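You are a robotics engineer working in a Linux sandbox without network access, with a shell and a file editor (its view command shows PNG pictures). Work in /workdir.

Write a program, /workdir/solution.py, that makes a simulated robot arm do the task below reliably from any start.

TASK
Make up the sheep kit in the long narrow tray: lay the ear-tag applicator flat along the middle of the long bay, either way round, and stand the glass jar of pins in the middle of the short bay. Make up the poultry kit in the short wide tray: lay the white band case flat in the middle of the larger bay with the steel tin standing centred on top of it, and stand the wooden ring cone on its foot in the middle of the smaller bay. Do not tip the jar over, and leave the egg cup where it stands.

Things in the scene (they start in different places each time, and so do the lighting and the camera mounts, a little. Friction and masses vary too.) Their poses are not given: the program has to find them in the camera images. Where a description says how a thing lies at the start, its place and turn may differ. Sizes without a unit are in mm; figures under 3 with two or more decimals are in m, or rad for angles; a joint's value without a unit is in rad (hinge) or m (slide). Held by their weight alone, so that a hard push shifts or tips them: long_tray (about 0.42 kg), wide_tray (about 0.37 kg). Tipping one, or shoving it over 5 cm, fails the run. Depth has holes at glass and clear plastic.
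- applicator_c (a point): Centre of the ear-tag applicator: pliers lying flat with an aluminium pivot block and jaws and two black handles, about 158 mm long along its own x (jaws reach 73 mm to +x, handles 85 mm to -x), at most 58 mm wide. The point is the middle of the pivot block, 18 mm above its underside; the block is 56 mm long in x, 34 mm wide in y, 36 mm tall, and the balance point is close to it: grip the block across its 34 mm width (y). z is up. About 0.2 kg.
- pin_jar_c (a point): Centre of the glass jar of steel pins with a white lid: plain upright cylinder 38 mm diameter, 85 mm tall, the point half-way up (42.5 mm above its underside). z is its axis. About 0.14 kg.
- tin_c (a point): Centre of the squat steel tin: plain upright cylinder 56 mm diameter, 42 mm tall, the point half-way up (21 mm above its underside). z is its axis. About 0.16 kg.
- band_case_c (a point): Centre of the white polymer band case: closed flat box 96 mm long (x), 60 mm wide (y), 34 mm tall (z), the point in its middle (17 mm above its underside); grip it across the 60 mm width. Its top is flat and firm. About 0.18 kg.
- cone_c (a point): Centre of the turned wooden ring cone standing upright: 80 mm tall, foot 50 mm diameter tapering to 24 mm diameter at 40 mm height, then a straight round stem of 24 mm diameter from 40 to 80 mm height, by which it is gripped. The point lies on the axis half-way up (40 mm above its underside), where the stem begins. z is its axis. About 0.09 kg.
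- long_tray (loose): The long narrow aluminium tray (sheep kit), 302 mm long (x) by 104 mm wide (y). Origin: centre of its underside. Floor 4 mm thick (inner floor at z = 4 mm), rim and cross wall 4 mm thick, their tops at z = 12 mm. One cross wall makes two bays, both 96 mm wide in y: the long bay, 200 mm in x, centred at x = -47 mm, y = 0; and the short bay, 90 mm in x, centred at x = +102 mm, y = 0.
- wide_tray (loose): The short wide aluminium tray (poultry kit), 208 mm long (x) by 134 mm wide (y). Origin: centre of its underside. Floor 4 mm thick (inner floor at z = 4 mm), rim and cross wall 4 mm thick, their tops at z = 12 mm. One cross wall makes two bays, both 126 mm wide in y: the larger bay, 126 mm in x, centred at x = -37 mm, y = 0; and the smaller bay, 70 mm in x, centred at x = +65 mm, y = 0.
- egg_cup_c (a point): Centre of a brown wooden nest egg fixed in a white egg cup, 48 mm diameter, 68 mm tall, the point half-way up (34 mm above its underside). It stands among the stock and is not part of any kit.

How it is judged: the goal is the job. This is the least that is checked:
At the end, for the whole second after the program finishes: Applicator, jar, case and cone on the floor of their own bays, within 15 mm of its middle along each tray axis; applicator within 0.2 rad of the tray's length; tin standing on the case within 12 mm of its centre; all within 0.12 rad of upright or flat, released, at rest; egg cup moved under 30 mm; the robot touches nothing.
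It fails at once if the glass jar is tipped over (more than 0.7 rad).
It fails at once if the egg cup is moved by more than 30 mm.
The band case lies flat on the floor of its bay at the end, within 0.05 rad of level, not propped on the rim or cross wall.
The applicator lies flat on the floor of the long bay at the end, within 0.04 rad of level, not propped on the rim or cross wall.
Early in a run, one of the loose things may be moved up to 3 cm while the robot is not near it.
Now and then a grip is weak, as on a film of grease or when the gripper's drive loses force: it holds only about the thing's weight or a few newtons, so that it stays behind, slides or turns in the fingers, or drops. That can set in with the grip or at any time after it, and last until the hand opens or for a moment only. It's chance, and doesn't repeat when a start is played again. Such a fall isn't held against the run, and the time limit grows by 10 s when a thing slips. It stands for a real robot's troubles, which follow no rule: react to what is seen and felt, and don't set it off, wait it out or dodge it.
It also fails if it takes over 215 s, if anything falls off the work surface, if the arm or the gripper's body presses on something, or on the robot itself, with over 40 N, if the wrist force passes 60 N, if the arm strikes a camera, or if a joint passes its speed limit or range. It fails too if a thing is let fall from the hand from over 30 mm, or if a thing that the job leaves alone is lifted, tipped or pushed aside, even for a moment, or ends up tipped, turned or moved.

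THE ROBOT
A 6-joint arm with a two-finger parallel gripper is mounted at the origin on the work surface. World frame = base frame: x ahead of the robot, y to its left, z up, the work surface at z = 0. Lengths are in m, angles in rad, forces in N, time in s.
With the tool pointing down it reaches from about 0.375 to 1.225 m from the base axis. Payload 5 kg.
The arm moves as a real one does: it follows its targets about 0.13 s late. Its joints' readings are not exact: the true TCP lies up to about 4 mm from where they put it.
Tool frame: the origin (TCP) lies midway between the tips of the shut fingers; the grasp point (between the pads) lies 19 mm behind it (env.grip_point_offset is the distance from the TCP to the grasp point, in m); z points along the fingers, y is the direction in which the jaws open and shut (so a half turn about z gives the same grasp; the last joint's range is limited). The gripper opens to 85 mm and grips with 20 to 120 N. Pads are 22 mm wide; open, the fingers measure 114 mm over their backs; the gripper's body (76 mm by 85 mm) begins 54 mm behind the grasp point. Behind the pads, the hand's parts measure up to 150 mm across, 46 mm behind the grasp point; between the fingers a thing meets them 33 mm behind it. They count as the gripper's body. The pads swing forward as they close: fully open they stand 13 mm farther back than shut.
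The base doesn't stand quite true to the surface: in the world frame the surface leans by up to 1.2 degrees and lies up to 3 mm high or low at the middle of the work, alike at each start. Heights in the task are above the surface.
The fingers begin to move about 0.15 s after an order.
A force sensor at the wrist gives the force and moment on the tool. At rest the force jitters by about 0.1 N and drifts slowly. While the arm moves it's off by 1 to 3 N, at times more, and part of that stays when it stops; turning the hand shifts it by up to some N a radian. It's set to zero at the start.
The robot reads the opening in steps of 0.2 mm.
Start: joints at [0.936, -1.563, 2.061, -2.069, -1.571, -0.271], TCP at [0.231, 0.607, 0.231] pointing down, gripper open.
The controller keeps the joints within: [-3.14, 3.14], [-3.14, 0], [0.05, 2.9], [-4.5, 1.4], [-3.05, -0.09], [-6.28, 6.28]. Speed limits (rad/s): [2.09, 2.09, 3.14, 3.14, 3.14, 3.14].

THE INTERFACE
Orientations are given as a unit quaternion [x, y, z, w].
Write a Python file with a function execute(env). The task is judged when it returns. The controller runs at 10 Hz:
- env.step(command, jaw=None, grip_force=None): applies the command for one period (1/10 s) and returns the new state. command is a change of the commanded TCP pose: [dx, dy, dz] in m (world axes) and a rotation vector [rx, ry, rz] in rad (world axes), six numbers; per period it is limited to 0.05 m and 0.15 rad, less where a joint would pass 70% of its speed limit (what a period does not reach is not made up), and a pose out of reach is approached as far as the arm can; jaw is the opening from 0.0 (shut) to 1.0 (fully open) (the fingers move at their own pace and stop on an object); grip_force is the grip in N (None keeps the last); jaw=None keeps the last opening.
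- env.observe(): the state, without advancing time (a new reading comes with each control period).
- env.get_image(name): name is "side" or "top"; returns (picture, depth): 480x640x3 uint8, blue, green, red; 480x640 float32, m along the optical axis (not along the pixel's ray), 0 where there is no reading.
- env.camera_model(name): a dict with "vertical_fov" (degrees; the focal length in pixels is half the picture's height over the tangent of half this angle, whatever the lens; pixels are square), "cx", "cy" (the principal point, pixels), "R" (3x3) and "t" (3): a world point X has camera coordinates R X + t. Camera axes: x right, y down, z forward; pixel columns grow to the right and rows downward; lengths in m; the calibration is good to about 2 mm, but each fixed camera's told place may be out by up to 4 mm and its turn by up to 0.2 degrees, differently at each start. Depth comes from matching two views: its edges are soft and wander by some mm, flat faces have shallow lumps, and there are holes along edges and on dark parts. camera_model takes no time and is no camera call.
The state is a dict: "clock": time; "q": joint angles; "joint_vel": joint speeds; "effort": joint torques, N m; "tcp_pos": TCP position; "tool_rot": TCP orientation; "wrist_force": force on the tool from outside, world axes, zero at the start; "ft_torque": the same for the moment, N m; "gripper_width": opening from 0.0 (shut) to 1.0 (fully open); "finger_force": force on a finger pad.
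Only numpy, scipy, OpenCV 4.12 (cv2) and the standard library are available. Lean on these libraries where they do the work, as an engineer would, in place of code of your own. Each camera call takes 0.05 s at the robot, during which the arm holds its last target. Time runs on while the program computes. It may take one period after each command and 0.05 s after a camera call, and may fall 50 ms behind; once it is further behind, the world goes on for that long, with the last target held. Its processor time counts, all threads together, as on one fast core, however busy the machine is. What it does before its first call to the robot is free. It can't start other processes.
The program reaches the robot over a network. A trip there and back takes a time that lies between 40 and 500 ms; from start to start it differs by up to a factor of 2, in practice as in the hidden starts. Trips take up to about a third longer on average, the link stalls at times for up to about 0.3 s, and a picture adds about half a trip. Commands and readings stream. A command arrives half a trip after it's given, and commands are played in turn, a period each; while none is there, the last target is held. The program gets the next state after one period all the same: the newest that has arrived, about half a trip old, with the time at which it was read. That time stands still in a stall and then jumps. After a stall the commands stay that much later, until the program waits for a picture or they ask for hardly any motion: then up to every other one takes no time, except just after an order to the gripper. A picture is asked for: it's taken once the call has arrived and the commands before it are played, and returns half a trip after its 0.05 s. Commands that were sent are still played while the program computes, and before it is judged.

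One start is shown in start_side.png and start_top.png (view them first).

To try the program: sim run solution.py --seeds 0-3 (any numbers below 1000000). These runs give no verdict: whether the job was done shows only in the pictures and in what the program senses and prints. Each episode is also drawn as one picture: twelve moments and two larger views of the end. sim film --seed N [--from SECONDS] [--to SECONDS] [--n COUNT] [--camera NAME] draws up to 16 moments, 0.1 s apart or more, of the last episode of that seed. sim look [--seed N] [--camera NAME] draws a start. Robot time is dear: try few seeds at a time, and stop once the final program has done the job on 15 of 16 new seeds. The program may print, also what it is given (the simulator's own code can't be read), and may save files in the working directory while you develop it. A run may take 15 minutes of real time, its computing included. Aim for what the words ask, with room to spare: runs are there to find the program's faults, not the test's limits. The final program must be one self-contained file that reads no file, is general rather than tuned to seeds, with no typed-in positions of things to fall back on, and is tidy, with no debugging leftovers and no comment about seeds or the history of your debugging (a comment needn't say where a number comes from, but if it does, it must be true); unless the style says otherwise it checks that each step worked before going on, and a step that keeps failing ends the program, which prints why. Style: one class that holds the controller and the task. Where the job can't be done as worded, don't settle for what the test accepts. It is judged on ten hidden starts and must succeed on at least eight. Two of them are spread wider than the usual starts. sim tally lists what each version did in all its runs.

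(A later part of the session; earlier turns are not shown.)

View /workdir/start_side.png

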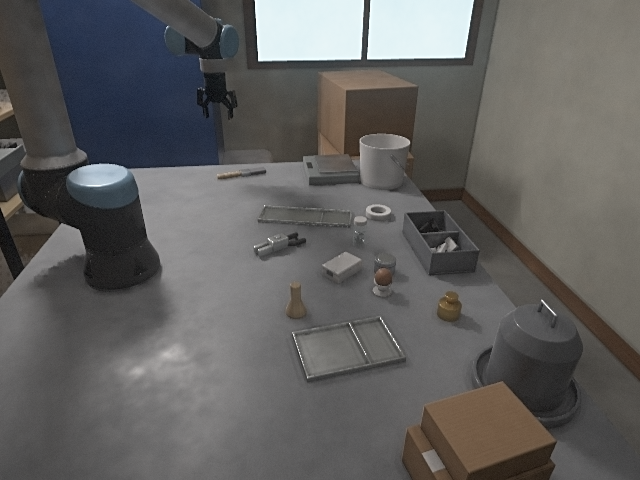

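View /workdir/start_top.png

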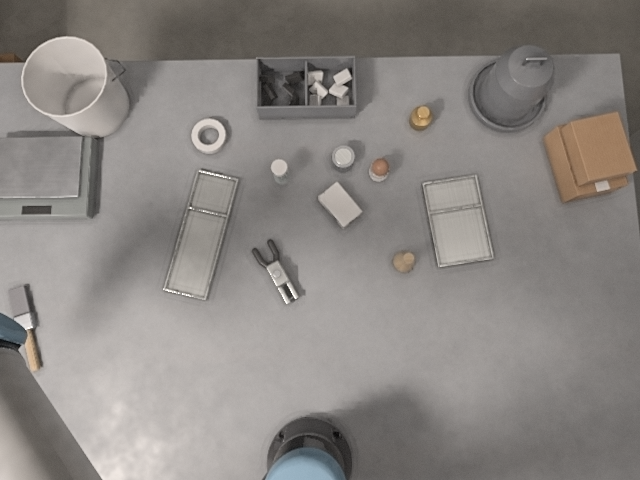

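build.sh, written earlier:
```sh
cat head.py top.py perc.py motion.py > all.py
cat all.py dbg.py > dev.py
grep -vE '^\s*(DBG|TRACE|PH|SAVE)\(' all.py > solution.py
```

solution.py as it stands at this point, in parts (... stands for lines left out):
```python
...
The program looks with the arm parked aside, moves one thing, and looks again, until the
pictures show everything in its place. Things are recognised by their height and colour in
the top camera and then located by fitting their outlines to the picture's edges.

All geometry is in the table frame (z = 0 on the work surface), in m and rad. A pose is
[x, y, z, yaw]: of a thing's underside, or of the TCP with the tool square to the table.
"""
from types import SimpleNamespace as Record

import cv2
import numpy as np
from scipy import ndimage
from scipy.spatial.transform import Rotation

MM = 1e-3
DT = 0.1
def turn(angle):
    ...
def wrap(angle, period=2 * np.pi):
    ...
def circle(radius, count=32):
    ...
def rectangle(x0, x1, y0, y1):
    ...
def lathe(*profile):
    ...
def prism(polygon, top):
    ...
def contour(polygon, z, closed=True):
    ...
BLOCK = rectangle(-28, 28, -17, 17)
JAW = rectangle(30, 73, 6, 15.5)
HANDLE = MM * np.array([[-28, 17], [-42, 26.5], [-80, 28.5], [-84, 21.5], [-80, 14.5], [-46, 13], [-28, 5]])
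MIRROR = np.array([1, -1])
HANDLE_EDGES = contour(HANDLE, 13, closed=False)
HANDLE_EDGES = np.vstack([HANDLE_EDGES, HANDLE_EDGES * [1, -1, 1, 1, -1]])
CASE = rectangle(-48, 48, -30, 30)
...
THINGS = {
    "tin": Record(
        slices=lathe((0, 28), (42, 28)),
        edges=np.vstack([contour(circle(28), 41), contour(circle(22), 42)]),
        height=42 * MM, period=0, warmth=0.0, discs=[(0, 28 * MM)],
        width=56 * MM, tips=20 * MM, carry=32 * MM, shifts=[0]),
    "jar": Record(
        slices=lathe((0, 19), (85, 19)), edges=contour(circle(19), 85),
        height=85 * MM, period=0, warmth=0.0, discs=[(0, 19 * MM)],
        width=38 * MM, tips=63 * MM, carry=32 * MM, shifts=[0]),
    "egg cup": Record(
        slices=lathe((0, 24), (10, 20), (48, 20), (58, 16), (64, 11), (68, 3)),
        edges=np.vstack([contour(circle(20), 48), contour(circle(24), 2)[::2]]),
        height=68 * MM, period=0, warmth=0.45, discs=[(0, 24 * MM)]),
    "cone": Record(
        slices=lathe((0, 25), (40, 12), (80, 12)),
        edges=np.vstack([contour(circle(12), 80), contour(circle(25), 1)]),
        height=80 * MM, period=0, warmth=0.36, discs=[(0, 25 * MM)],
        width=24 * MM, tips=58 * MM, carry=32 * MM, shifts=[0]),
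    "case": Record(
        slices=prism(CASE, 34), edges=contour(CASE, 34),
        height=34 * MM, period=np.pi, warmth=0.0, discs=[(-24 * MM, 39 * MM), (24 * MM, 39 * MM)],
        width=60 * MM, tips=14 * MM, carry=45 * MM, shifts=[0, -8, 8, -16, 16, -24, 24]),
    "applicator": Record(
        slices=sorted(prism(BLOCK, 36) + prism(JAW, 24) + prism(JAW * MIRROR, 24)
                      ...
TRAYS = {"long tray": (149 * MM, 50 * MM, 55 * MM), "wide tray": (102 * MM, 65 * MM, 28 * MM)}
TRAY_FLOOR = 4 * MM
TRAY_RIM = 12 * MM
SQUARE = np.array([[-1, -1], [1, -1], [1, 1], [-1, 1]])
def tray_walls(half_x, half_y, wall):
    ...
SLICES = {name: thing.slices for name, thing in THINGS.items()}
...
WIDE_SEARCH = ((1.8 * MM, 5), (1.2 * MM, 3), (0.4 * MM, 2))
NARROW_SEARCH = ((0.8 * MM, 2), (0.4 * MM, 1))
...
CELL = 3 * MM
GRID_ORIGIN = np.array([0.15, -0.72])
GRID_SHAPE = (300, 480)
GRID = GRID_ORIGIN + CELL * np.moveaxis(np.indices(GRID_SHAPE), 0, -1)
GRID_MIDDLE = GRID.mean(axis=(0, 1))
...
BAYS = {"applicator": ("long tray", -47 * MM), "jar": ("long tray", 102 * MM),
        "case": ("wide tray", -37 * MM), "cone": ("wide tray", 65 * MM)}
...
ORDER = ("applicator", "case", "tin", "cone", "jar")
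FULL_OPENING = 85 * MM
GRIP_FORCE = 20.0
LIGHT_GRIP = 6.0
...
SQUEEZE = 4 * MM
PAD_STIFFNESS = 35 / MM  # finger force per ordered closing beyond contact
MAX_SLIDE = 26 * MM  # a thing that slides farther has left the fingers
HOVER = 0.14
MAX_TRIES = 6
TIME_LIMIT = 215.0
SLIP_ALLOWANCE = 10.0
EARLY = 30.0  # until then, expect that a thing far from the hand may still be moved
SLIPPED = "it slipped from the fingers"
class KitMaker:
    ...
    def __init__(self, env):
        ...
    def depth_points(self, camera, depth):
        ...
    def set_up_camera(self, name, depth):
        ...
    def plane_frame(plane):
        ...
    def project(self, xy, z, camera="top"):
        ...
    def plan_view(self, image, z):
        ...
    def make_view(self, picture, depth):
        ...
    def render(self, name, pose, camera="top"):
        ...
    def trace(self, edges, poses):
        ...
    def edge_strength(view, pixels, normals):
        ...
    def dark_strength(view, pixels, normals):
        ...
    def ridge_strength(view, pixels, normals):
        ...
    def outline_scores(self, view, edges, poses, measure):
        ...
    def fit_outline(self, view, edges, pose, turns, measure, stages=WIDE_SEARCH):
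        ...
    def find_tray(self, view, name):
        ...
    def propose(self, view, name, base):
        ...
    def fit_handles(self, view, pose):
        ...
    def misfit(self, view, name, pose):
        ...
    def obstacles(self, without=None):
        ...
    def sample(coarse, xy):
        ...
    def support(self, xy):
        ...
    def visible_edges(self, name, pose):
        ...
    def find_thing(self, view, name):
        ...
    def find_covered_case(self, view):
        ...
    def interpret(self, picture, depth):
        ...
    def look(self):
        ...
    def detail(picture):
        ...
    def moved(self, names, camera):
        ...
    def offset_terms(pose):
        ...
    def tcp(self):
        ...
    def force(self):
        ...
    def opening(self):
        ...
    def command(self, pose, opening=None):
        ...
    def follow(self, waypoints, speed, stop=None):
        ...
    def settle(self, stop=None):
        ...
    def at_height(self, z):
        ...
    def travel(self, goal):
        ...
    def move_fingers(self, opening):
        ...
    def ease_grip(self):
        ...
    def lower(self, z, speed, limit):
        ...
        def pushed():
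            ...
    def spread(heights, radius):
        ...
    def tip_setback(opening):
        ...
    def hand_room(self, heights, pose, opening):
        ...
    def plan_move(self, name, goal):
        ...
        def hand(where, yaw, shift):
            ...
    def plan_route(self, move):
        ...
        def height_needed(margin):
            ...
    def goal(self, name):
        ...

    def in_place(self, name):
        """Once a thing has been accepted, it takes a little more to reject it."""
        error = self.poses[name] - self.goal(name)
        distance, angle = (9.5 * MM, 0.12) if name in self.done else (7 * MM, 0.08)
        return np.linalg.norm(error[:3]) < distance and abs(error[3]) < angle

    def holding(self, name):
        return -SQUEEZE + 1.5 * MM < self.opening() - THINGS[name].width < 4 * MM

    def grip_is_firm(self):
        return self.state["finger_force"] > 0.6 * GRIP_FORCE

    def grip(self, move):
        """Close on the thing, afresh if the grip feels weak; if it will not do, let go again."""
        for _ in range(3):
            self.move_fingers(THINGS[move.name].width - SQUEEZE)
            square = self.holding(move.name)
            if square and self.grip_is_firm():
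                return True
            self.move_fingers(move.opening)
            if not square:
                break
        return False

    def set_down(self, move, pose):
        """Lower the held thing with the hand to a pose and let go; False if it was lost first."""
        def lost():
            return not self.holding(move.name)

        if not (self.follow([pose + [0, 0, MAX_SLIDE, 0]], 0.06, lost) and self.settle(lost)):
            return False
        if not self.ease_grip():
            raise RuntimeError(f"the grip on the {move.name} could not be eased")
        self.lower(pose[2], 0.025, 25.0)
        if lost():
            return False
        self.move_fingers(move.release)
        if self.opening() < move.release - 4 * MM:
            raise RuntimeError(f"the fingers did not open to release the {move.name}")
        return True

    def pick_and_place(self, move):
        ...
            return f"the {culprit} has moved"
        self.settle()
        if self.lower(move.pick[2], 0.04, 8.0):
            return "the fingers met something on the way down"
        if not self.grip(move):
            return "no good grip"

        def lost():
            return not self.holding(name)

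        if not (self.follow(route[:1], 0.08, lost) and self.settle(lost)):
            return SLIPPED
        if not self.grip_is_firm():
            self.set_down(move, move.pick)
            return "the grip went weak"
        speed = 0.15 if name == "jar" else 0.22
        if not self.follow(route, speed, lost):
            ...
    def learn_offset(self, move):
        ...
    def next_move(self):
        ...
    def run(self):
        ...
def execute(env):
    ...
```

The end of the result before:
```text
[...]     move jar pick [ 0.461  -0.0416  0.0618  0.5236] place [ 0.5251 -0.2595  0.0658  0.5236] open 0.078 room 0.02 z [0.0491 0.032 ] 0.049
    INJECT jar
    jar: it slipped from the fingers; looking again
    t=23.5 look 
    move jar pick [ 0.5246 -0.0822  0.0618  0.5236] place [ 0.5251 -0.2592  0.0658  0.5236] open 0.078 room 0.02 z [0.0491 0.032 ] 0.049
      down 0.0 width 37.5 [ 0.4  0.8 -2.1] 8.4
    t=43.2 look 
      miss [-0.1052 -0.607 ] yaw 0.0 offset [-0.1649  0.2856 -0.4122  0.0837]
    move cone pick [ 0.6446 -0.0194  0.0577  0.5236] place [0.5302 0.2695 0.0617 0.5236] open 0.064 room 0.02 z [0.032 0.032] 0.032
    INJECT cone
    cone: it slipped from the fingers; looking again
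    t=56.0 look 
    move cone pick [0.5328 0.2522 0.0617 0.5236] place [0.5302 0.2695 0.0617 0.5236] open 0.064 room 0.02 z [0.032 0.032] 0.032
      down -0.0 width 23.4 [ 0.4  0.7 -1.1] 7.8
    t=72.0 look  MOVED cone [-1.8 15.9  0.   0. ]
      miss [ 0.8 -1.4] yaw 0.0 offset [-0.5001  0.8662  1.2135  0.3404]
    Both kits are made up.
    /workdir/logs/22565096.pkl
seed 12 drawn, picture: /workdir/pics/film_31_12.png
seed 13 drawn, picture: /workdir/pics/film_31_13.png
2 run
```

```bash
cd /workdir; python3 - <<'E'
def R(a,b):
    global s
    assert a in s,a
    s=s.replace(a,b)
s=open('motion.py').read()
i=s.index("    def holding"); j=s.index("    def grip_is_firm")
s=s[:i]+'''    def lost(self, name):
        """Have the fingers closed all the way to their order, with nothing between them?"""
        return self.opening() < THINGS[name].width - SQUEEZE + 0.6 * MM

'''+s[j:]
R("square = self.holding(move.name)","square = abs(self.opening() - THINGS[move.name].width) < 2.5 * MM")
R('''        def lost():
            return not self.holding(move.name)

''','''        lost = partial(self.lost, move.name)
''')
R('''        if lost():
            return False
''','')
R('''
        def lost():
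            return not self.holding(name)

''','''        lost = partial(self.lost, name)
''')
open('motion.py','w').write(s)
s=open('head.py').read(); R("from types","from functools import partial\nfrom types"); open('head.py','w').write(s)
E
sh build.sh; cat solution.py | head -c 29000
```

```bash
cd /workdir; tail -c +29001 solution.py; awk 'length>110{print FILENAME": "FNR": "length}' solution.py
```

```text
"""Make up the sheep kit and the poultry kit.

The program looks with the arm parked aside, moves one thing, and looks again, until the
pictures show everything in its place. Things are recognised by their height and colour in
the top camera and then located by fitting their outlines to the picture's edges.

All geometry is in the table frame (z = 0 on the work surface), in m and rad. A pose is
[x, y, z, yaw]: of a thing's underside, or of the TCP with the tool square to the table.
"""
from functools import partial
from types import SimpleNamespace as Record

import cv2
import numpy as np
from scipy import ndimage
from scipy.spatial.transform import Rotation

MM = 1e-3
DT = 0.1


def turn(angle):
    """Plane rotation matrix."""
    c, s = np.cos(angle), np.sin(angle)
    return np.array([[c, -s], [s, c]])


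def wrap(angle, period=2 * np.pi):
    return (angle + period / 2) % period - period / 2


def circle(radius, count=32):
    angle = np.linspace(0, 2 * np.pi, count, endpoint=False)
    return radius * MM * np.c_[np.cos(angle), np.sin(angle)]


def rectangle(x0, x1, y0, y1):
    return MM * np.array([[x0, y0], [x1, y0], [x1, y1], [x0, y1]], float)


def lathe(*profile):
    """Horizontal slices (z, polygon) of a round body with a (z, radius) profile in mm."""
    z, radius = np.array(profile, float).T
    return [(h * MM, circle(np.interp(h, z, radius))) for h in np.linspace(0, z[-1], 17)]


def prism(polygon, top):
    return [(h * MM, polygon) for h in np.linspace(0, top, 6)]


def contour(polygon, z, closed=True):
    """Points [x, y, z, normal x, normal y] along a polygon at height z mm."""
    rows = []
    for a, b in zip(polygon if closed else polygon[:-1], np.roll(polygon, -1, axis=0)):
        length = np.linalg.norm(b - a)
        count = max(1, round(length / (5 * MM)))
        for share in (np.arange(count) + 0.5) / count:
            rows.append([*(a + share * (b - a)), z * MM, (b - a)[1] / length, (a - b)[0] / length])
    return np.array(rows)


BLOCK = rectangle(-28, 28, -17, 17)
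JAW = rectangle(30, 73, 6, 15.5)
HANDLE = MM * np.array([[-28, 17], [-42, 26.5], [-80, 28.5], [-84, 21.5], [-80, 14.5], [-46, 13], [-28, 5]])
MIRROR = np.array([1, -1])
HANDLE_EDGES = contour(HANDLE, 13, closed=False)
HANDLE_EDGES = np.vstack([HANDLE_EDGES, HANDLE_EDGES * [1, -1, 1, 1, -1]])
CASE = rectangle(-48, 48, -30, 30)

# slices: the solid; edges: the outline seen from above; period: turn after which it looks
# the same (0 if round); warmth: log(red / blue) against the table; width: across the grip;
# tips: height of the fingertips above its underside when gripped; carry: height of its
# underside on the way; discs: (x, radius) of circles that cover it in plan.
THINGS = {
    "tin": Record(
        slices=lathe((0, 28), (42, 28)),
        edges=np.vstack([contour(circle(28), 41), contour(circle(22), 42)]),
        height=42 * MM, period=0, warmth=0.0, discs=[(0, 28 * MM)],
        width=56 * MM, tips=20 * MM, carry=32 * MM, shifts=[0]),
    "jar": Record(
        slices=lathe((0, 19), (85, 19)), edges=contour(circle(19), 85),
        height=85 * MM, period=0, warmth=0.0, discs=[(0, 19 * MM)],
        width=38 * MM, tips=63 * MM, carry=32 * MM, shifts=[0]),
    "egg cup": Record(
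        slices=lathe((0, 24), (10, 20), (48, 20), (58, 16), (64, 11), (68, 3)),
        edges=np.vstack([contour(circle(20), 48), contour(circle(24), 2)[::2]]),
        height=68 * MM, period=0, warmth=0.45, discs=[(0, 24 * MM)]),
    "cone": Record(
        slices=lathe((0, 25), (40, 12), (80, 12)),
        edges=np.vstack([contour(circle(12), 80), contour(circle(25), 1)]),
        height=80 * MM, period=0, warmth=0.36, discs=[(0, 25 * MM)],
        width=24 * MM, tips=58 * MM, carry=32 * MM, shifts=[0]),
    "case": Record(
        slices=prism(CASE, 34), edges=contour(CASE, 34),
        height=34 * MM, period=np.pi, warmth=0.0, discs=[(-24 * MM, 39 * MM), (24 * MM, 39 * MM)],
        width=60 * MM, tips=14 * MM, carry=45 * MM, shifts=[0, -8, 8, -16, 16, -24, 24]),
    "applicator": Record(
        slices=sorted(prism(BLOCK, 36) + prism(JAW, 24) + prism(JAW * MIRROR, 24)
                      + prism(HANDLE, 18) + prism(HANDLE * MIRROR, 18), key=lambda piece: piece[0]),
        edges=np.vstack([contour(rectangle(-27, 27, -16, 16), 36),
                         contour(JAW, 24), contour(JAW * MIRROR, 24), HANDLE_EDGES]),
        height=36 * MM, period=2 * np.pi, warmth=0.0,
        discs=[(-65 * MM, 36 * MM), (-10 * MM, 32 * MM), (48 * MM, 30 * MM)],
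        width=34 * MM, tips=13 * MM, carry=70 * MM, shifts=[0, -7, 7, 14]),
}

# Half length and half width to the middle of the rim, and x of the cross wall.
TRAYS = {"long tray": (149 * MM, 50 * MM, 55 * MM), "wide tray": (102 * MM, 65 * MM, 28 * MM)}
TRAY_FLOOR = 4 * MM
TRAY_RIM = 12 * MM
SQUARE = np.array([[-1, -1], [1, -1], [1, 1], [-1, 1]])


def tray_walls(half_x, half_y, wall):
    """Slices for the tops of a tray's rim and cross wall."""
    return ([(TRAY_RIM, SQUARE * [half_x, 2 * MM] + [0, y]) for y in (-half_y, half_y)]
            + [(TRAY_RIM, SQUARE * [2 * MM, half_y] + [x, 0]) for x in (-half_x, wall, half_x)])


SLICES = {name: thing.slices for name, thing in THINGS.items()}
SLICES.update({name: tray_walls(*size) for name, size in TRAYS.items()})

# Stages (step, steps to each side) of the search that fits an outline.
WIDE_SEARCH = ((1.8 * MM, 5), (1.2 * MM, 3), (0.4 * MM, 2))
NARROW_SEARCH = ((0.8 * MM, 2), (0.4 * MM, 1))

# Plan grid over the part of the table in front of the arm.
CELL = 3 * MM
GRID_ORIGIN = np.array([0.15, -0.72])
GRID_SHAPE = (300, 480)
GRID = GRID_ORIGIN + CELL * np.moveaxis(np.indices(GRID_SHAPE), 0, -1)
GRID_MIDDLE = GRID.mean(axis=(0, 1))

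# Where each thing goes: tray and x of the bay's middle. The tin goes on the case.
BAYS = {"applicator": ("long tray", -47 * MM), "jar": ("long tray", 102 * MM),
        "case": ("wide tray", -37 * MM), "cone": ("wide tray", 65 * MM)}
# The things with the most room to spare go first, while the camera offset is still unknown.
ORDER = ("applicator", "case", "tin", "cone", "jar")

FULL_OPENING = 85 * MM
GRIP_FORCE = 20.0
LIGHT_GRIP = 6.0
# How far past a thing's width the fingers are ordered. Ordered shut, they would wedge on top
# of a thing that slides out, because the pads swing forward as they close.
SQUEEZE = 4 * MM
PAD_STIFFNESS = 35 / MM  # finger force per ordered closing beyond contact
MAX_SLIDE = 26 * MM  # a thing that slides farther has left the fingers
HOVER = 0.14
MAX_TRIES = 6
TIME_LIMIT = 215.0
SLIP_ALLOWANCE = 10.0
EARLY = 30.0  # until then, expect that a thing far from the hand may still be moved
SLIPPED = "it slipped from the fingers"


class KitMaker:
    """Controller and task. A step that cannot be completed raises RuntimeError."""

    def __init__(self, env):
        self.env = env
        self.state = env.observe()
        self.cameras = {}
        self.poses = {}
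        self.clutter = np.zeros(GRID_SHAPE, np.float32)
        self.pictures = {}
        self.early = True
        self.done = []
        self.offset = np.zeros(4)  # from the top camera's plan positions to the robot's
        self.offset_variance = np.diag([4 * MM, 4 * MM, 0.006, 0.003]) ** 2
        self.tries = dict.fromkeys(ORDER, 0)
        self.sent = (np.array(self.state["tcp_pos"]), Rotation.from_quat(self.state["tool_rot"]))
        for name in ("top", "side"):
            self.set_up_camera(name, env.get_image(name)[1])
        plane = np.mean([camera.plane for camera in self.cameras.values()], axis=0)
        self.lean, self.origin = self.plane_frame(plane)
        heading = self.sent[1].apply([1, 0, 0])
        self.park = np.array([*self.tcp(), np.arctan2(heading[1], heading[0])])
        self.target = self.park.copy()

    # ---------------------------------------------------------------- cameras

    def depth_points(self, camera, depth):
        """The point seen at each pixel; NaN where there is no reading."""
        v, u = np.indices(depth.shape, dtype=np.float32)
        z = np.where(depth > 0, depth, np.nan)
        local = np.dstack([(u - camera.cx) / camera.f * z, (v - camera.cy) / camera.f * z, z])
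        return (local - camera.t) @ camera.R

    def set_up_camera(self, name, depth):
        """Fit the table in a depth picture and express that camera in the table frame."""
        model = self.env.camera_model(name)
        camera = Record(f=depth.shape[0] / 2 / np.tan(np.radians(model["vertical_fov"]) / 2),
                        cx=model["cx"], cy=model["cy"],
                        R=np.array(model["R"], float), t=np.array(model["t"], float))
        points = self.depth_points(camera, depth)[::2, ::2].reshape(-1, 3)
        points = points[(np.abs(points - [0.6, 0, 0]) < [0.3, 0.5, 0.03]).all(axis=1)]
        design = np.c_[points[:, :2], np.ones(len(points))]
        inliers = np.ones(len(points), bool)
        for limit in (10 * MM, 6 * MM, 4 * MM, 4 * MM, 4 * MM):
            camera.plane = np.linalg.lstsq(design[inliers], points[inliers, 2], rcond=None)[0]
            inliers = np.abs(points[:, 2] - design @ camera.plane) < limit
        lean, origin = self.plane_frame(camera.plane)
        camera.t = camera.t + camera.R @ origin
        camera.R = camera.R @ lean.as_matrix()
        self.cameras[name] = camera

    @staticmethod
    def plane_frame(plane):
        """Rotation and origin of the table frame, for the world plane z = a x + b y + c."""
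        return Rotation.from_rotvec([plane[1], -plane[0], 0]), np.array([0, 0, plane[2]])

    def project(self, xy, z, camera="top"):
        """Pixel (column, row) of the plan points xy at height z."""
        c = self.cameras[camera]
        local = xy @ c.R[:, :2].T + np.asarray(z)[..., None] * c.R[:, 2] + c.t
        return (local[..., :2] / local[..., 2:] * c.f + [c.cx, c.cy]).astype(np.float32)

    def plan_view(self, image, z):
        """A top camera image laid onto the plan grid, true for things at height z."""
        corners = np.float32([[0, 0], [100, 0], [100, 100], [0, 100]])
        pixels = self.project(GRID_ORIGIN + CELL * corners[:, ::-1], z)
        return cv2.warpPerspective(
            image.astype(np.float32), cv2.getPerspectiveTransform(corners, pixels),
            GRID_SHAPE[::-1], flags=cv2.INTER_LINEAR | cv2.WARP_INVERSE_MAP,
            borderMode=cv2.BORDER_REPLICATE)

    def make_view(self, picture, depth):
        """Heights, colour and edges of a top picture."""
        points = self.depth_points(self.cameras["top"], depth).astype(np.float32)
        valid = depth > 0
        raw = np.nan_to_num(points[..., 2])
        weight = cv2.GaussianBlur(valid.astype(np.float32), (0, 0), 1.0)
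        height = cv2.GaussianBlur(raw, (0, 0), 1.0) / np.maximum(weight, 1e-3)
        shade = np.log(picture.astype(np.float32) + 10)
        warmth = cv2.GaussianBlur(shade[..., 2] - shade[..., 0], (0, 0), 0.7)
        table = valid & (np.abs(height) < 4 * MM)
        warmth -= np.median(warmth[table][::7])
        redness = cv2.GaussianBlur(shade[..., 2] - shade[..., 1], (0, 0), 0.7)
        redness -= np.median(redness[table][::7])
        layers = np.dstack([cv2.GaussianBlur(shade[..., 1], (0, 0), 0.6), 1.5 * warmth])
        gradient = np.dstack([cv2.Sobel(layers, cv2.CV_32F, 1, 0, scale=1 / 8),
                              cv2.Sobel(layers, cv2.CV_32F, 0, 1, scale=1 / 8)])
        return Record(points=points, height=height, warmth=warmth, redness=redness, gradient=gradient,
                      brightness=shade[..., 1].copy(), unclaimed=weight > 0.5)

    def render(self, name, pose, camera="top"):
        """Height image of a thing at a pose, as a camera sees it or in "plan"; 0 around it."""
        image = np.zeros(GRID_SHAPE if camera == "plan" else (480, 640), np.float32)
        for z, polygon in SLICES[name]:
            xy = polygon @ turn(pose[3]).T + pose[:2]
            if camera == "plan":
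                pixels = (xy - GRID_ORIGIN)[:, ::-1] / CELL
            else:
                pixels = self.project(xy, pose[2] + z, camera)
            cv2.fillPoly(image, [np.int32(np.round(pixels * 16))], pose[2] + z + 1e-4, shift=4)
        return image

    # ------------------------------------------------------------- perception

    def trace(self, edges, poses):
        """Pixels and pixel-space normals of an outline, for each of the poses."""
        cos, sin = np.cos(poses[:, 3:]), np.sin(poses[:, 3:])
        x, y, z, nx, ny = edges.T
        xy = np.dstack([cos * x - sin * y, sin * x + cos * y]) + poses[:, None, :2]
        normals = np.dstack([cos * nx - sin * ny, sin * nx + cos * ny])
        normals = normals @ self.cameras["top"].R[:2, :2].T
        return self.project(xy, z + poses[:, 2:3]), normals.astype(np.float32)

    @staticmethod
    def edge_strength(view, pixels, normals):
        """Change of brightness or colour across an outline."""
        gradient = cv2.remap(view.gradient, pixels, None, cv2.INTER_LINEAR)
        across = gradient[..., :2] * normals[..., :1] + gradient[..., 2:] * normals[..., 1:]
        return np.hypot(across[..., 0], across[..., 1])

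    @staticmethod
    def dark_strength(view, pixels, normals):
        """Rise of brightness outwards, scaled down so that only black counts in full."""
        gradient = cv2.remap(view.gradient, pixels, None, cv2.INTER_LINEAR)
        return 0.05 * np.maximum(gradient[..., 0] * normals[..., 0] + gradient[..., 2] * normals[..., 1], 0)

    @staticmethod
    def ridge_strength(view, pixels, normals):
        """How much brighter a line is than both its flanks, as the top of a rim is."""
        left, middle, right = (cv2.remap(view.brightness, pixels + step * normals, None, cv2.INTER_LINEAR)
                               for step in (-1.7, 0, 1.7))
        return np.maximum(middle - np.maximum(left, right), 0)

    def outline_scores(self, view, edges, poses, measure):
        """How much of the outline shows in the picture, 0 to 1, for each of the poses."""
        strength = measure(view, *self.trace(edges, poses))
        return (strength / (strength + 0.08)).mean(axis=1)

    def fit_outline(self, view, edges, pose, turns, measure, stages=WIDE_SEARCH):
        """Search, coarse to fine, for the best pose near the given one; also its score."""
        for step, count in stages:
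            shifts = step * np.arange(-count, count + 1)
            yaws = shifts / np.abs(edges[:, 0]).max() if turns else [0]
            poses = pose + np.stack(np.meshgrid(shifts, shifts, [0], yaws), -1).reshape(-1, 4)
            scores = self.outline_scores(view, edges, poses, measure)
            pose = poses[scores.argmax()]
        return pose, scores.max()

    def find_tray(self, view, name):
        """Pose of a tray: the place where its rim and cross wall all show as straight edges."""
        half_x, half_y, wall = TRAYS[name]
        flat = (np.abs(view.height) < 22 * MM) | ~view.unclaimed
        clear = self.plan_view(cv2.erode(np.uint8(flat), np.ones((5, 5))), 8 * MM)
        brightness = self.plan_view(cv2.GaussianBlur(view.brightness, (0, 0), 0.6), 8 * MM)
        if name in self.poses:
            centre, reach = self.poses[name][:2], 0.22
            yaws = self.poses[name][3] + np.arange(-8, 9) * 0.04
        else:
            centre, reach, yaws = GRID_MIDDLE, 0.72, np.arange(0, np.pi, 0.04)
        size = 2 * round(reach / CELL) + 1
        a, b, w = (round(length / CELL) for length in (half_x, half_y, wall))
        candidates = []
        for yaw in yaws:
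            to_grid = np.c_[turn(yaw), (centre - GRID_ORIGIN) / CELL - turn(yaw).sum(1) * (size // 2)]
            image, mask = (cv2.warpAffine(layer, to_grid[::-1].copy(), (size, size),
                                          flags=cv2.INTER_LINEAR | cv2.WARP_INVERSE_MAP)
                           for layer in (brightness, clear))
            along, across = (np.abs(cv2.Sobel(image, cv2.CV_32F, *axis, scale=1 / 8))
                             for axis in ((1, 0), (0, 1)))
            ends = cv2.blur(np.clip(along - across, 0, 0.05) * mask, (3, 2 * b - 3))
            sides = cv2.blur(np.clip(across - along, 0, 0.05) * mask, (2 * a - 3, 3))
            ends, sides = cv2.sqrt(np.abs(ends)), cv2.sqrt(np.abs(sides))
            rows, cols = slice(b, size - b), slice(a, size - a)
            rim = ends[rows, :-2 * a] + ends[rows, 2 * a:] + sides[:-2 * b, cols] + sides[2 * b:, cols]
            for sign in (1, -1):
                score = rim + ends[rows, a + sign * w:size - a + sign * w]
                _, peak, _, (col, row) = cv2.minMaxLoc(score)
                xy = GRID_ORIGIN + CELL * (to_grid @ [col + a, row + b, 1])
                candidates.append((peak, *xy, 0, wrap(yaw + (sign < 0) * np.pi)))
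        ridge = np.vstack([contour(SQUARE * [half_x, half_y], 11),
                           contour(np.array([[wall, -half_y], [wall, half_y]]), 11, closed=False)])
        fits = [self.fit_outline(view, ridge, np.array(candidate[1:]), True, self.ridge_strength)
                for candidate in sorted(candidates)[-3:]]
        pose, fit = max(fits, key=lambda result: result[1])
        return pose if fit > 0.3 else None

    def propose(self, view, name, base):
        """A few plan poses where the heights suggest the thing, standing at height base."""
        thing = THINGS[name]
        top = base + thing.height
        tinted = np.abs(view.warmth - thing.warmth) < 0.2
        sag = thing.height / 3 if thing.warmth else 0  # depth rounds off the narrow wooden tops
        error = np.abs(view.height - np.clip(view.height, top - sag, top))
        level = np.clip(1.7 - error / (12 * MM), 0, 1) * tinted
        high = view.height > top - 0.4 * thing.height
        level, high, known = (self.plan_view(layer * view.unclaimed, top) for layer in (level, high, 1))
        level = level + 0.25 * (1 - known)
        face = thing.slices[-1][1] if name != "egg cup" else circle(12)
        found = []
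        for yaw in np.arange(0, np.pi, np.pi / 20) if thing.period else [0]:
            inside = np.zeros((51, 51), np.uint8)
            cv2.fillPoly(inside, [np.int32(np.round(face @ turn(yaw).T / CELL + 25))[:, ::-1]], 1)
            distance = cv2.distanceTransform(1 - inside, cv2.DIST_L2, 3) * CELL
            ring = np.float32((distance > 5 * MM) & (distance < 14 * MM))
            inside = np.float32(cv2.erode(inside, np.ones((3, 3))))
            found.append(cv2.matchTemplate(level, inside / inside.sum(), cv2.TM_CCORR)
                         - cv2.matchTemplate(high, ring / ring.sum(), cv2.TM_CCORR))
        score, best_yaw = np.max(found, axis=0), np.argmax(found, axis=0) * np.pi / 20
        proposals = []
        for _ in range(3):
            cell = np.unravel_index(score.argmax(), score.shape)
            if score[cell] < 0.3:
                break
            proposals.append(np.array([*GRID[cell] + 25 * CELL, base, best_yaw[cell]]))
            cv2.circle(score, (int(cell[1]), int(cell[0])), 14, -1, -1)
        return proposals

    def fit_handles(self, view, pose):
        """Pose of the applicator from its black handles; its metal parts can blend into a tray."""
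        poses = pose + np.arange(-np.pi, np.pi, 0.04)[:, None] * [0, 0, 0, 1]
        inside = HANDLE_EDGES.copy()
        inside[:, :2] -= 6 * MM * inside[:, 3:]
        shade = cv2.remap(view.brightness, self.trace(inside, poses)[0], None, cv2.INTER_LINEAR)
        pose = poses[shade.mean(axis=1).argmin()]
        middle = HANDLE_EDGES[:, 0].mean()
        pose = pose + [*middle * turn(pose[3])[:, 0], 0, 0]
        pose, _ = self.fit_outline(view, HANDLE_EDGES - [middle, 0, 0, 0, 0], pose, True, self.dark_strength)
        return pose - [*middle * turn(pose[3])[:, 0], 0, 0]

    def misfit(self, view, name, pose):
        """Disagreement in height and colour between the picture and the thing at a pose."""
        thing = THINGS[name]
        model = self.render(name, pose)
        x, y, w, h = cv2.boundingRect(np.uint8(model > 0))
        window = np.s_[max(y - 8, 0):y + h + 8, max(x - 8, 0):x + w + 8]
        ground = self.render("case", self.poses["case"])[window] if pose[2] > TRAY_FLOOR else pose[2]
        model, height, usable = model[window], view.height[window], view.unclaimed[window]
        distance = cv2.distanceTransform(np.uint8(model == 0), cv2.DIST_L2, 3)
        inside, ring = (model > 0) & usable, (distance > 3) & (distance < 6) & usable
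        upper = inside & (model > pose[2] + 0.7 * thing.height)
        core = inside & (cv2.erode(model, np.ones((3, 3))) > 0)
        if min(upper.sum(), core.sum(), ring.sum()) < 15:
            return np.inf
        expected = cv2.GaussianBlur(np.maximum(model, ground), (0, 0), 2.0)[core]
        shape = min(  # edges in the depth wander by a pixel or two
            np.minimum(np.abs(np.roll(height, (i, j), (0, 1))[core] - expected) / (20 * MM), 1).mean()
            for i in range(-2, 3) for j in range(-2, 3))
        crowding = (height[ring] > pose[2] + 0.5 * thing.height).mean()
        coloured = upper if name == "egg cup" else core
        colour = 2 * np.abs(view.warmth[window][coloured] - thing.warmth).mean()
        peak = np.percentile(height[upper], 90) - pose[2]
        shape += max(0, thing.height - peak - 13 * MM) / (25 * MM)
        hue = np.median((view.redness - view.warmth / 2)[window][upper])
        return shape + crowding + colour + 8 * max(0, -hue - 0.04)

    def obstacles(self, without=None):
        """Plan map of the heights of everything but one thing."""
        return np.max([self.clutter] + [self.render(name, pose, "plan")
                                        for name, pose in self.poses.items() if name != without], axis=0)

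    @staticmethod
    def sample(coarse, xy):
        """Values of a half-resolution plan map at the points xy."""
        cells = np.clip(np.round((xy - GRID_ORIGIN) / (2 * CELL)), 0, np.array(coarse.shape) - 1)
        return coarse[cells[..., 0].astype(int), cells[..., 1].astype(int)]

    def support(self, xy):
        """Height of what a thing at xy stands on: a tray's floor or the table."""
        for name, (half_x, half_y, _) in TRAYS.items():
            tray = self.poses[name]
            if (np.abs((xy - tray[:2]) @ turn(tray[3])) < [half_x, half_y]).all():
                return TRAY_FLOOR
        return 0.0

    def visible_edges(self, name, pose):
        """A thing's outline, with the part of its foot that faces the top camera."""
        thing, camera = THINGS[name], self.cameras["top"]
        if name not in ("case", "tin"):
            return thing.edges
        foot = contour(thing.slices[0][1], 1)
        to_camera = ((-camera.R.T @ camera.t)[:2] - pose[:2]) @ turn(pose[3])
        return np.vstack([thing.edges, foot[foot[:, 3:] @ to_camera > 0.1]])

    def find_thing(self, view, name):
        """Pose of a thing standing or lying the right way up, or None."""
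        thing, expected = THINGS[name], self.poses.get(name)
        proposals = self.propose(view, name, 0.0)
        for pose in proposals:
            pose[2] = self.support(pose[:2])
        if expected is not None:
            proposals.append(expected)
        if name == "applicator":
            proposals = [self.fit_handles(view, pose) for pose in proposals]
        if name == "tin" and "case" in self.poses:
            case = self.poses["case"]
            proposals += [pose for pose in self.propose(view, name, case[2] + THINGS["case"].height)
                          if np.linalg.norm(pose[:2] - case[:2]) < 60 * MM]
        occupied = self.obstacles(name) if expected is not None else None
        best, best_cost = None, 0.55
        for pose in proposals:
            if self.misfit(view, name, pose) > 1.2:
                continue
            pose, fit = self.fit_outline(
                view, self.visible_edges(name, pose), pose, thing.period > 0, self.edge_strength,
                NARROW_SEARCH if name == "applicator" else WIDE_SEARCH)
            cost = self.misfit(view, name, pose) - 0.5 * fit
            if expected is not None and np.linalg.norm(pose[:2] - expected[:2]) < 40 * MM:
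                cost -= 0.2
            elif expected is not None and self.sample(occupied[::2, ::2], pose[:2]) > pose[2] + 20 * MM:
                cost += 0.3
            if cost < best_cost:
                best, best_cost = pose, cost
        return best

    def find_covered_case(self, view):
        """With the tin on it little of the case shows: move its pose only on clear evidence."""
        known = self.poses["case"]
        edges = self.visible_edges("case", known)
        hidden = np.float32(cv2.dilate(self.render("tin", self.poses["tin"]), np.ones((5, 5))) > 0)
        edges = edges[cv2.remap(hidden, self.trace(edges, known[None])[0], None, cv2.INTER_NEAREST)[0] == 0]
        pose, fit = self.fit_outline(view, edges, known, True, self.edge_strength)
        unmoved = self.outline_scores(view, edges, known[None], self.edge_strength)[0]
        return pose if fit > unmoved + 0.15 else known

    def interpret(self, picture, depth):
        """Update the poses and the clutter map from a top picture; return what is missing."""
        view = self.make_view(picture, depth)
        for name in TRAYS:
            pose = self.find_tray(view, name)
            if pose is None:
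                return [name]
            self.poses[name] = pose
        missing = []
        for name in THINGS:
            covered = name == "case" and "tin" not in missing and self.poses["tin"][2] > TRAY_FLOOR
            pose = self.find_covered_case(view) if covered else self.find_thing(view, name)
            if pose is None:
                if name in ORDER:  # an egg cup that is not recognised counts as clutter
                    missing.append(name)
                continue
            self.poses[name] = pose
            view.unclaimed &= cv2.dilate(self.render(name, pose), np.ones((7, 7))) == 0
        if missing:
            return missing
        keep = view.unclaimed & (view.height > 16 * MM) & (view.height < 0.3)
        keep = (cv2.morphologyEx(np.uint8(keep), cv2.MORPH_OPEN, np.ones((3, 3))) > 0) & (depth > 0)
        xy, height = view.points[keep][:, :2], view.height[keep]
        cells = np.round((xy - GRID_ORIGIN) / CELL).astype(int)
        keep = ((cells >= 0) & (cells < GRID_SHAPE)).all(axis=1)
        keep &= np.linalg.norm(xy - self.park[:2], axis=1) > 0.15
        self.clutter = np.zeros(GRID_SHAPE, np.float32)
        np.maximum.at(self.clutter, tuple(cells[keep].T), height[keep])
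        return []

    def look(self):
        """Locate everything from the parked position."""
        for _ in range(4):
            self.pictures = {camera: self.env.get_image(camera) for camera in ("side", "top")}
            missing = self.interpret(*self.pictures["top"])
            self.state = self.env.observe()
            self.early = self.state["clock"] < EARLY
            if not missing:
                return
        raise RuntimeError(f"cannot see the {' or the '.join(missing)} the right way up")

    @staticmethod
    def detail(picture):
        """A picture's fine detail, much the same in light and in shadow."""
        shade = np.log(cv2.cvtColor(picture, cv2.COLOR_BGR2GRAY).astype(np.float32) + 10)
        return cv2.GaussianBlur(shade, (0, 0), 0.8) - cv2.GaussianBlur(shade, (0, 0), 2.5)

    def moved(self, names, camera):
        """Which of these has moved since the last look, if any, going by what the arm does not hide."""
        picture, depth = self.env.get_image(camera)
        reach = 16
        before, now = (np.pad(self.detail(image), reach) for image in (self.pictures[camera][0], picture))
        heights = self.depth_points(self.cameras[camera], depth)[..., 2]
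        holes = cv2.morphologyEx(np.uint8((depth == 0) & (self.pictures[camera][1] > 0)),
                                 cv2.MORPH_OPEN, np.ones((3, 3))) > 0
        for name in names:
            model = self.render(name, self.poses[name], camera)
            mask = np.pad(np.float32(cv2.dilate(model, np.ones((5, 5))) > 0), reach)
            x, y, w, h = cv2.boundingRect(np.uint8(mask))
            if w == 0:
                continue
            hidden = cv2.dilate(np.uint8(holes | (heights > model.max() + 15 * MM)), np.ones((9, 9)))
            area = np.s_[y - reach:y + h + reach, x - reach:x + w + reach]
            clear = np.pad(np.float32(hidden == 0), reach)[area]
            image, mask = now[area] * clear, mask[y:y + h, x:x + w]
            template = before[y:y + h, x:x + w] * mask
            product, image_power, template_power = (
                cv2.matchTemplate(*pair, cv2.TM_CCORR)
                for pair in ((image, template), (image ** 2, mask), (clear, template ** 2)))
            shown = template_power / np.sum(template ** 2)
            match = product / np.sqrt(np.maximum(image_power * template_power, 1e-9)) * (shown > 0.25)
            if shown[reach, reach] > 0.25 and match.
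```

```text
max() > max(0.65, match[reach, reach] + 0.15):
                return name
        return None

    # ----------------------------------------------------------------- motion

    @staticmethod
    def offset_terms(pose):
        """Effect at a place of the camera-to-robot offset: shift x, shift y, scale and turn."""
        x, y = pose[:2] - GRID_MIDDLE
        return np.array([[1, 0, x, -y], [0, 1, y, x]])

    def tcp(self):
        """TCP position by the robot's reading."""
        position = self.lean.inv().apply(self.state["tcp_pos"] - self.origin)
        return position - [*self.offset_terms(position) @ self.offset, 0]

    def force(self):
        return np.array(self.state["wrist_force"])

    def opening(self):
        return self.state["gripper_width"] * FULL_OPENING

    def command(self, pose, opening=None):
        """Send one period's target."""
        position = self.origin + self.lean.apply(pose[:3] + [*self.offset_terms(pose) @ self.offset, 0])
        rotation = self.lean * Rotation.from_euler("xz", [np.pi, pose[3]])
        change = np.r_[position - self.sent[0], (rotation * self.sent[1].inv()).as_rotvec()]
        jaw = None if opening is None else min(opening / FULL_OPENING, 1.0)
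        self.state = self.env.step(change, jaw=jaw, grip_force=GRIP_FORCE)
        self.sent, self.target = (position, rotation), np.array(pose)

    def follow(self, waypoints, speed, stop=None):
        """Pass smoothly through the waypoints; False if stop() cut the move short."""
        path = np.vstack([self.target, waypoints])
        legs = np.diff(path, axis=0)
        durations = np.maximum(np.linalg.norm(legs[:, :3], axis=1) / speed, np.abs(legs[:, 3]) / 1.0)
        times = np.r_[0, np.cumsum(durations + 1e-9)]
        ramp = 5 if speed > 0.15 else 3
        ticks = DT * np.arange(2 - ramp, np.ceil(times[-1] / DT) + ramp)
        samples = np.array([np.convolve(np.interp(ticks, times, column), np.ones(ramp) / ramp, "valid")
                            for column in path.T]).T
        for pose in samples:
            self.command(pose)
            if stop and stop():
                return False
        return True

    def settle(self, stop=None):
        """Wait until the readings show the arm at its target; False if stop() came first."""
        for _ in range(30):
            self.command(self.target)
            if stop and stop():
                return False
            error = np.linalg.norm(self.tcp() - self.target[:3])
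            if error < 1.5 * MM and np.abs(self.state["joint_vel"]).max() < 0.02:
                return True
        if error > 5 * MM:
            raise RuntimeError(f"the arm stays {error / MM:.0f} mm from its target")
        return True

    def at_height(self, z):
        return np.array([*self.target[:2], z, self.target[3]])

    def travel(self, goal):
        """Move the empty hand to a pose, rising first and swinging round the base above everything."""
        start = self.target.copy()
        share = np.linspace(0, 1, 25)
        radius, bearing = (np.interp(share, [0, 1], [f(start), f(goal)]) for f in
                           (lambda p: np.hypot(p[0], p[1]), lambda p: np.arctan2(p[1], p[0])))
        path = start + share[:, None] * (goal - start)
        path[:, :2] = radius[:, None] * np.c_[np.cos(bearing), np.sin(bearing)]
        below = self.sample(self.spread(self.obstacles(), 90 * MM), path[:, :2])
        floor = np.maximum(HOVER, ndimage.maximum_filter1d(below, 5) + 30 * MM)
        path[:, 2] = np.maximum(path[:, 2], floor)
        if start[2] < path[0, 2] - MM:
            self.follow([path[0]], 0.15)
        self.follow([*path, goal], min(0.46, radius.min()))

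    def move_fingers(self, opening):
        """Order an opening and wait until the fingers have moved and stopped."""
        start, history = self.opening(), []
        self.command(self.target, opening)
        for _ in range(35):
            self.command(self.target)
            if not history or self.state["clock"] > history[-1][0]:
                history.append((self.state["clock"], self.opening()))
            recent = [width for _, width in history[-3:]]
            if abs(recent[-1] - opening) < MM:
                return
            if len(recent) == 3 and np.ptp(recent) < 0.5 * MM and abs(recent[-1] - start) > 2 * MM:
                return

    def ease_grip(self):
        """Back the fingers off to a light grip; False if the force does not come down.

        Under the full grip nothing yields, and a thing that has slid down in the fingers would
        meet the tray with a great force. Under a light one it slides back up.
        """
        order = self.opening() + 0.28 * MM
        for _ in range(5):
            force = self.state["finger_force"]
            if force < LIGHT_GRIP + 3.5:
                return True
            self.command(self.target, order)
            for _ in range(20):
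                before = self.state
                self.command(self.target)
                now = self.state["finger_force"]
                fresh = self.state["clock"] > before["clock"]
                if fresh and now < force - 1.5 and abs(now - before["finger_force"]) < 0.5:
                    break
            order += (now - LIGHT_GRIP) / PAD_STIFFNESS
        return False

    def lower(self, z, speed, limit):
        """Go straight down to height z; stop, and return True, if something pushes back first."""
        rest = self.force()[2]

        def pushed():
            return self.force()[2] - rest > limit

        if self.follow([self.at_height(z)], speed, pushed) and self.settle(pushed):
            return False
        self.command(self.at_height(self.tcp()[2]))
        return True

    # --------------------------------------------------------------- planning

    @staticmethod
    def spread(heights, radius):
        """Greatest height within a radius of each place, on a grid half as fine."""
        coarse = cv2.dilate(heights, np.ones((3, 3)))[::2, ::2].copy()
        size = 2 * round(radius / (2 * CELL)) + 1
        return cv2.dilate(coarse, cv2.getStructuringElement(cv2.MORPH_ELLIPSE, (size, size)))

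    @staticmethod
    def tip_setback(opening):
        """How far the fingertips stand behind the TCP."""
        return 13 * MM * (opening / FULL_OPENING) ** 3

    def hand_room(self, heights, pose, opening):
        """Least plan distance from the hand at a pose to anything that reaches up to it."""
        row, col = np.round((pose[:2] - GRID_ORIGIN) / CELL).astype(int)
        window = np.s_[max(row - 40, 0):row + 41, max(col - 40, 0):col + 41]
        above_tips = heights[window] + 4 * MM - pose[2] - self.tip_setback(opening)
        near = (above_tips > 0) & (heights[window] > 0)
        x, y = np.abs((GRID[window][near] - pose[:2]) @ turn(pose[3])).T
        rise = above_tips[near] / MM
        half_span = np.interp(rise, [26, 46, 65], [opening / 2 + 15 * MM, opening / 2 + 33 * MM,
                                                   max(opening / 2 + 33 * MM, 68 * MM)])
        half_depth = np.interp(rise, [26, 46], [12 * MM, 20 * MM])
        fingers = np.hypot(np.maximum(x - half_depth, 0), np.maximum(y - half_span, 0))
        body = np.hypot(np.maximum(x - 38 * MM, 0), np.maximum(y - 43 * MM, 0))[rise > 60]
        return min(fingers.min(initial=1.0), body.min(initial=1.0))

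    def plan_move(self, name, goal):
        """Choose the hand's poses for picking and placing that leave it the most room."""
        thing, pose, heights = THINGS[name], self.poses[name], self.obstacles(name)
        lift = thing.tips - self.tip_setback(thing.width)
        release = min(thing.width + 18 * MM, FULL_OPENING)
        half_turns = np.pi * np.arange(-2, 3)
        yaws = pose[3] + half_turns if thing.period else np.arange(-6, 13) * np.pi / 12
        yaws = [yaw for yaw in yaws if abs(yaw - self.park[3] / 2) < 0.6 * np.pi]

        def hand(where, yaw, shift):
            return np.array([*where[:2] + turn(yaw)[:, 0] * shift, where[2] + lift, yaw])

        options = []
        for yaw in yaws:
            for shift in MM * np.array(thing.shifts):
                for gap in MM * np.array([20, 16, 12, 9, 7]):
                    opening = min(thing.width + 2 * gap, FULL_OPENING)
                    pick = hand(pose, yaw, shift)
                    room = min(self.hand_room(heights, pick, opening), (opening - thing.width) / 2)
                    merit = (min(room, 12 * MM) + 0.1 * room - 0.2 * abs(shift)
                             - 0.2 * MM * abs(yaw - self.park[3] / 2))
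                    options.append((merit, room, pick, opening, shift))
        _, room, pick, opening, shift = max(options, key=lambda option: option[0])
        turns = [wrap(goal[3] - pose[3])] if thing.period else np.arange(-6, 7) * np.pi / 12
        place = max((hand(goal, pick[3] + angle, shift) for angle in turns),
                    key=lambda p: min(self.hand_room(heights, p, release), 20 * MM) - MM * abs(p[3] - pick[3]))
        underneath = max(self.sample(self.spread(heights, radius), goal[:2] + x * turn(goal[3])[:, 0])
                         for x, radius in thing.discs)
        if underneath > goal[2] + 20 * MM:  # its place is taken, so anything else goes first
            room = min(room, MM)
        return Record(name=name, start=pose, goal=goal, pick=pick, place=place, opening=opening,
                      release=release, lift=lift, shift=shift, room=room, heights=heights)

    def plan_route(self, move):
        """Hand poses from above the pick to above the place.

        The thing is carried low and round its neighbours rather than over them, so that it
        has little way to fall and nothing to fall on.
        """
        thing = THINGS[move.name]
        start, end = move.pick[:2], move.place[:2]
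        vias = np.stack(np.meshgrid(*[np.arange(-0.3, 0.31, 0.03)] * 2), -1).reshape(-1, 2) + (start + end) / 2
        first, second = (np.linalg.norm(vias - point, axis=1)[:, None] + 1e-6 for point in (start, end))
        share = np.linspace(0, 1, 70)
        length = first + second
        xy = (start + np.minimum(share * length / first, 1)[..., None] * (vias - start)[:, None]
              + np.maximum((share * length - first) / second, 0)[..., None] * (end - vias)[:, None])
        swing = share * (move.place[3] - move.pick[3])
        heading = move.start[3] + swing if thing.period else move.pick[3] + swing
        centre = xy - move.shift * np.c_[np.cos(move.pick[3] + swing), np.sin(move.pick[3] + swing)]
        parts = [(centre + x * np.c_[np.cos(heading), np.sin(heading)], radius, 0) for x, radius in thing.discs]
        low = thing.carry
        if np.linalg.norm(end - start) < 30 * MM:  # only a correction
            low = min(low, move.goal[2] + MAX_SLIDE + 2 * MM)
        parts += [(xy, thing.width / 2 + 18 * MM, thing.tips), (xy, 70 * MM, thing.tips + 30 * MM)]

        def height_needed(margin):
            needs = [self.sample(self.spread(move.heights, radius + margin), where) + 15 * MM - underside
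                     for where, radius, underside in parts]
            return np.maximum(np.max(needs, axis=0), low)

        needed = height_needed(40 * MM if self.early else 12 * MM)
        reach = np.linalg.norm(xy, axis=2)
        excess = needed + height_needed(45 * MM) / 2 - 1.5 * low
        cost = length[:, 0] * (1 + 150 * excess + 500 * np.maximum(0.42 - reach, 0)
                               + 500 * np.maximum(xy[..., 0] - max(start[0], end[0]) - 0.08, 0)).mean(axis=1)
        best = cost.argmin()
        apart = np.abs(share[:, None] - share) * length[best]
        z = (needed[best] - np.maximum(apart - 15 * MM, 0)).max(axis=1)
        return np.c_[xy[best], z + move.lift, move.pick[3] + swing]

    # ------------------------------------------------------------------- task

    def goal(self, name):
        """The pose in which a thing belongs, turned as little as possible from its present one."""
        pose = self.poses[name]
        if name == "tin":
            return np.array([*self.poses["case"][:2], self.poses["case"][2] + THINGS["case"].height, 0])
        tray, x = self.poses[BAYS[name][0]], BAYS[name][1]
        yaw = pose[3] + wrap(tray[3] - pose[3], np.pi) if THINGS[name].period else 0
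        xy = tray[:2] + x * turn(tray[3])[:, 0]
        if name == "applicator":  # its handles are longer than its jaws
            xy = xy + 3 * MM * turn(yaw)[:, 0]
        return np.array([*xy, TRAY_FLOOR, yaw])

    def in_place(self, name):
        """Once a thing has been accepted, it takes a little more to reject it."""
        error = self.poses[name] - self.goal(name)
        distance, angle = (9.5 * MM, 0.12) if name in self.done else (7 * MM, 0.08)
        return np.linalg.norm(error[:3]) < distance and abs(error[3]) < angle

    def lost(self, name):
        """Have the fingers closed all the way to their order, with nothing between them?"""
        return self.opening() < THINGS[name].width - SQUEEZE + 0.6 * MM

    def grip_is_firm(self):
        return self.state["finger_force"] > 0.6 * GRIP_FORCE

    def grip(self, move):
        """Close on the thing, afresh if the grip feels weak; if it will not do, let go again."""
        for _ in range(3):
            self.move_fingers(THINGS[move.name].width - SQUEEZE)
            square = abs(self.opening() - THINGS[move.name].width) < 2.5 * MM
            if square and self.grip_is_firm():
                return True
            self.move_fingers(move.opening)
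            if not square:
                break
        return False

    def set_down(self, move, pose):
        """Lower the held thing with the hand to a pose and let go; False if it was lost first."""
        lost = partial(self.lost, move.name)
        if not (self.follow([pose + [0, 0, MAX_SLIDE, 0]], 0.06, lost) and self.settle(lost)):
            return False
        if not self.ease_grip():
            raise RuntimeError(f"the grip on the {move.name} could not be eased")
        self.lower(pose[2], 0.025, 25.0)
        self.move_fingers(move.release)
        if self.opening() < move.release - 4 * MM:
            raise RuntimeError(f"the fingers did not open to release the {move.name}")
        return True

    def pick_and_place(self, move):
        """Carry out a move. Returns None if it went as planned, otherwise what went wrong."""
        name, route = move.name, self.plan_route(move)
        self.command(self.target, move.opening)
        self.travel(np.array([*move.pick[:2], HOVER, move.pick[3]]))
        self.settle()
        self.follow([self.at_height(move.start[2] + THINGS[name].height + 20 * MM)], 0.15)
        if self.early:
            culprit = self.moved(self.poses, "top") or self.moved(self.poses, "side")
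        else:
            culprit = self.moved([name], "side")
        if culprit:
            return f"the {culprit} has moved"
        self.settle()
        if self.lower(move.pick[2], 0.04, 8.0):
            return "the fingers met something on the way down"
        if not self.grip(move):
            return "no good grip"
        lost = partial(self.lost, name)
        if not (self.follow(route[:1], 0.08, lost) and self.settle(lost)):
            return SLIPPED
        if not self.grip_is_firm():
            self.set_down(move, move.pick)
            return "the grip went weak"
        speed = 0.15 if name == "jar" else 0.22
        if not self.follow(route, speed, lost):
            return SLIPPED
        if self.early and name in BAYS:
            if not self.follow([move.place + [0, 0, MAX_SLIDE, 0]], 0.06, lost):
                return SLIPPED
            if any(self.moved(BAYS[name][:1], camera) for camera in self.cameras):
                if self.follow(route[::-1], speed, lost) and self.set_down(move, move.pick):
                    return "its tray has moved"
                return SLIPPED
        if not self.set_down(move, move.place):
            return SLIPPED
        self.poses[name] = move.goal
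        return None

    def learn_offset(self, move):
        """Refine the camera-to-robot offset from where a thing ended up (a Kalman update).

        An error in the offset shifts the place; along the pads it also shifts the grip.
        """
        miss = self.poses[move.name][:2] - move.goal[:2]
        along_pads = np.outer(turn(move.place[3])[:, 0], turn(move.pick[3])[:, 0])
        effect = along_pads @ self.offset_terms(move.pick) - self.offset_terms(move.place)
        spread = effect @ self.offset_variance @ effect.T + (2 * MM) ** 2 * np.eye(2)
        if miss @ np.linalg.solve(spread, miss) < 16:
            gain = self.offset_variance @ effect.T @ np.linalg.inv(spread)
            self.offset += gain @ miss
            self.offset_variance -= gain @ effect @ self.offset_variance

    def next_move(self):
        """The first outstanding move with room for the hand, or None when all is in place."""
        self.done = [name for name in ORDER if self.in_place(name)]
        todo = [name for name in ORDER if name not in self.done]
        if "case" in todo and "tin" in todo:
            todo.remove("tin")
        moves = []
        for name in todo:
            moves.append(self.plan_move(name, self.goal(name)))
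            if moves[-1].room > 10 * MM:
                break
        return max(moves, key=lambda move: move.room, default=None)

    def run(self):
        deadline = TIME_LIMIT
        self.look()
        while move := self.next_move():
            if self.tries[move.name] == MAX_TRIES:
                raise RuntimeError(f"the {move.name} is not in place after {MAX_TRIES} tries")
            if move.room < MM:
                raise RuntimeError(f"there is no room for the fingers beside the {move.name}")
            if self.state["clock"] > deadline - 20:
                raise RuntimeError(f"no time is left to move the {move.name}")
            self.tries[move.name] += 1
            trouble = self.pick_and_place(move)
            if trouble:
                print(f"{move.name}: {trouble}; looking again")
            if trouble == SLIPPED:
                deadline += SLIP_ALLOWANCE
            self.travel(self.park)
            self.look()
            if not trouble:
                self.learn_offset(move)
        print("Both kits are made up.")


def execute(env):
    try:
        KitMaker(env).run()
    except RuntimeError as reason:
        print(f"Stopped: {reason}.")
solution.py: 732: 111
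solution.py: 748: 111
solution.py: 757: 112
```

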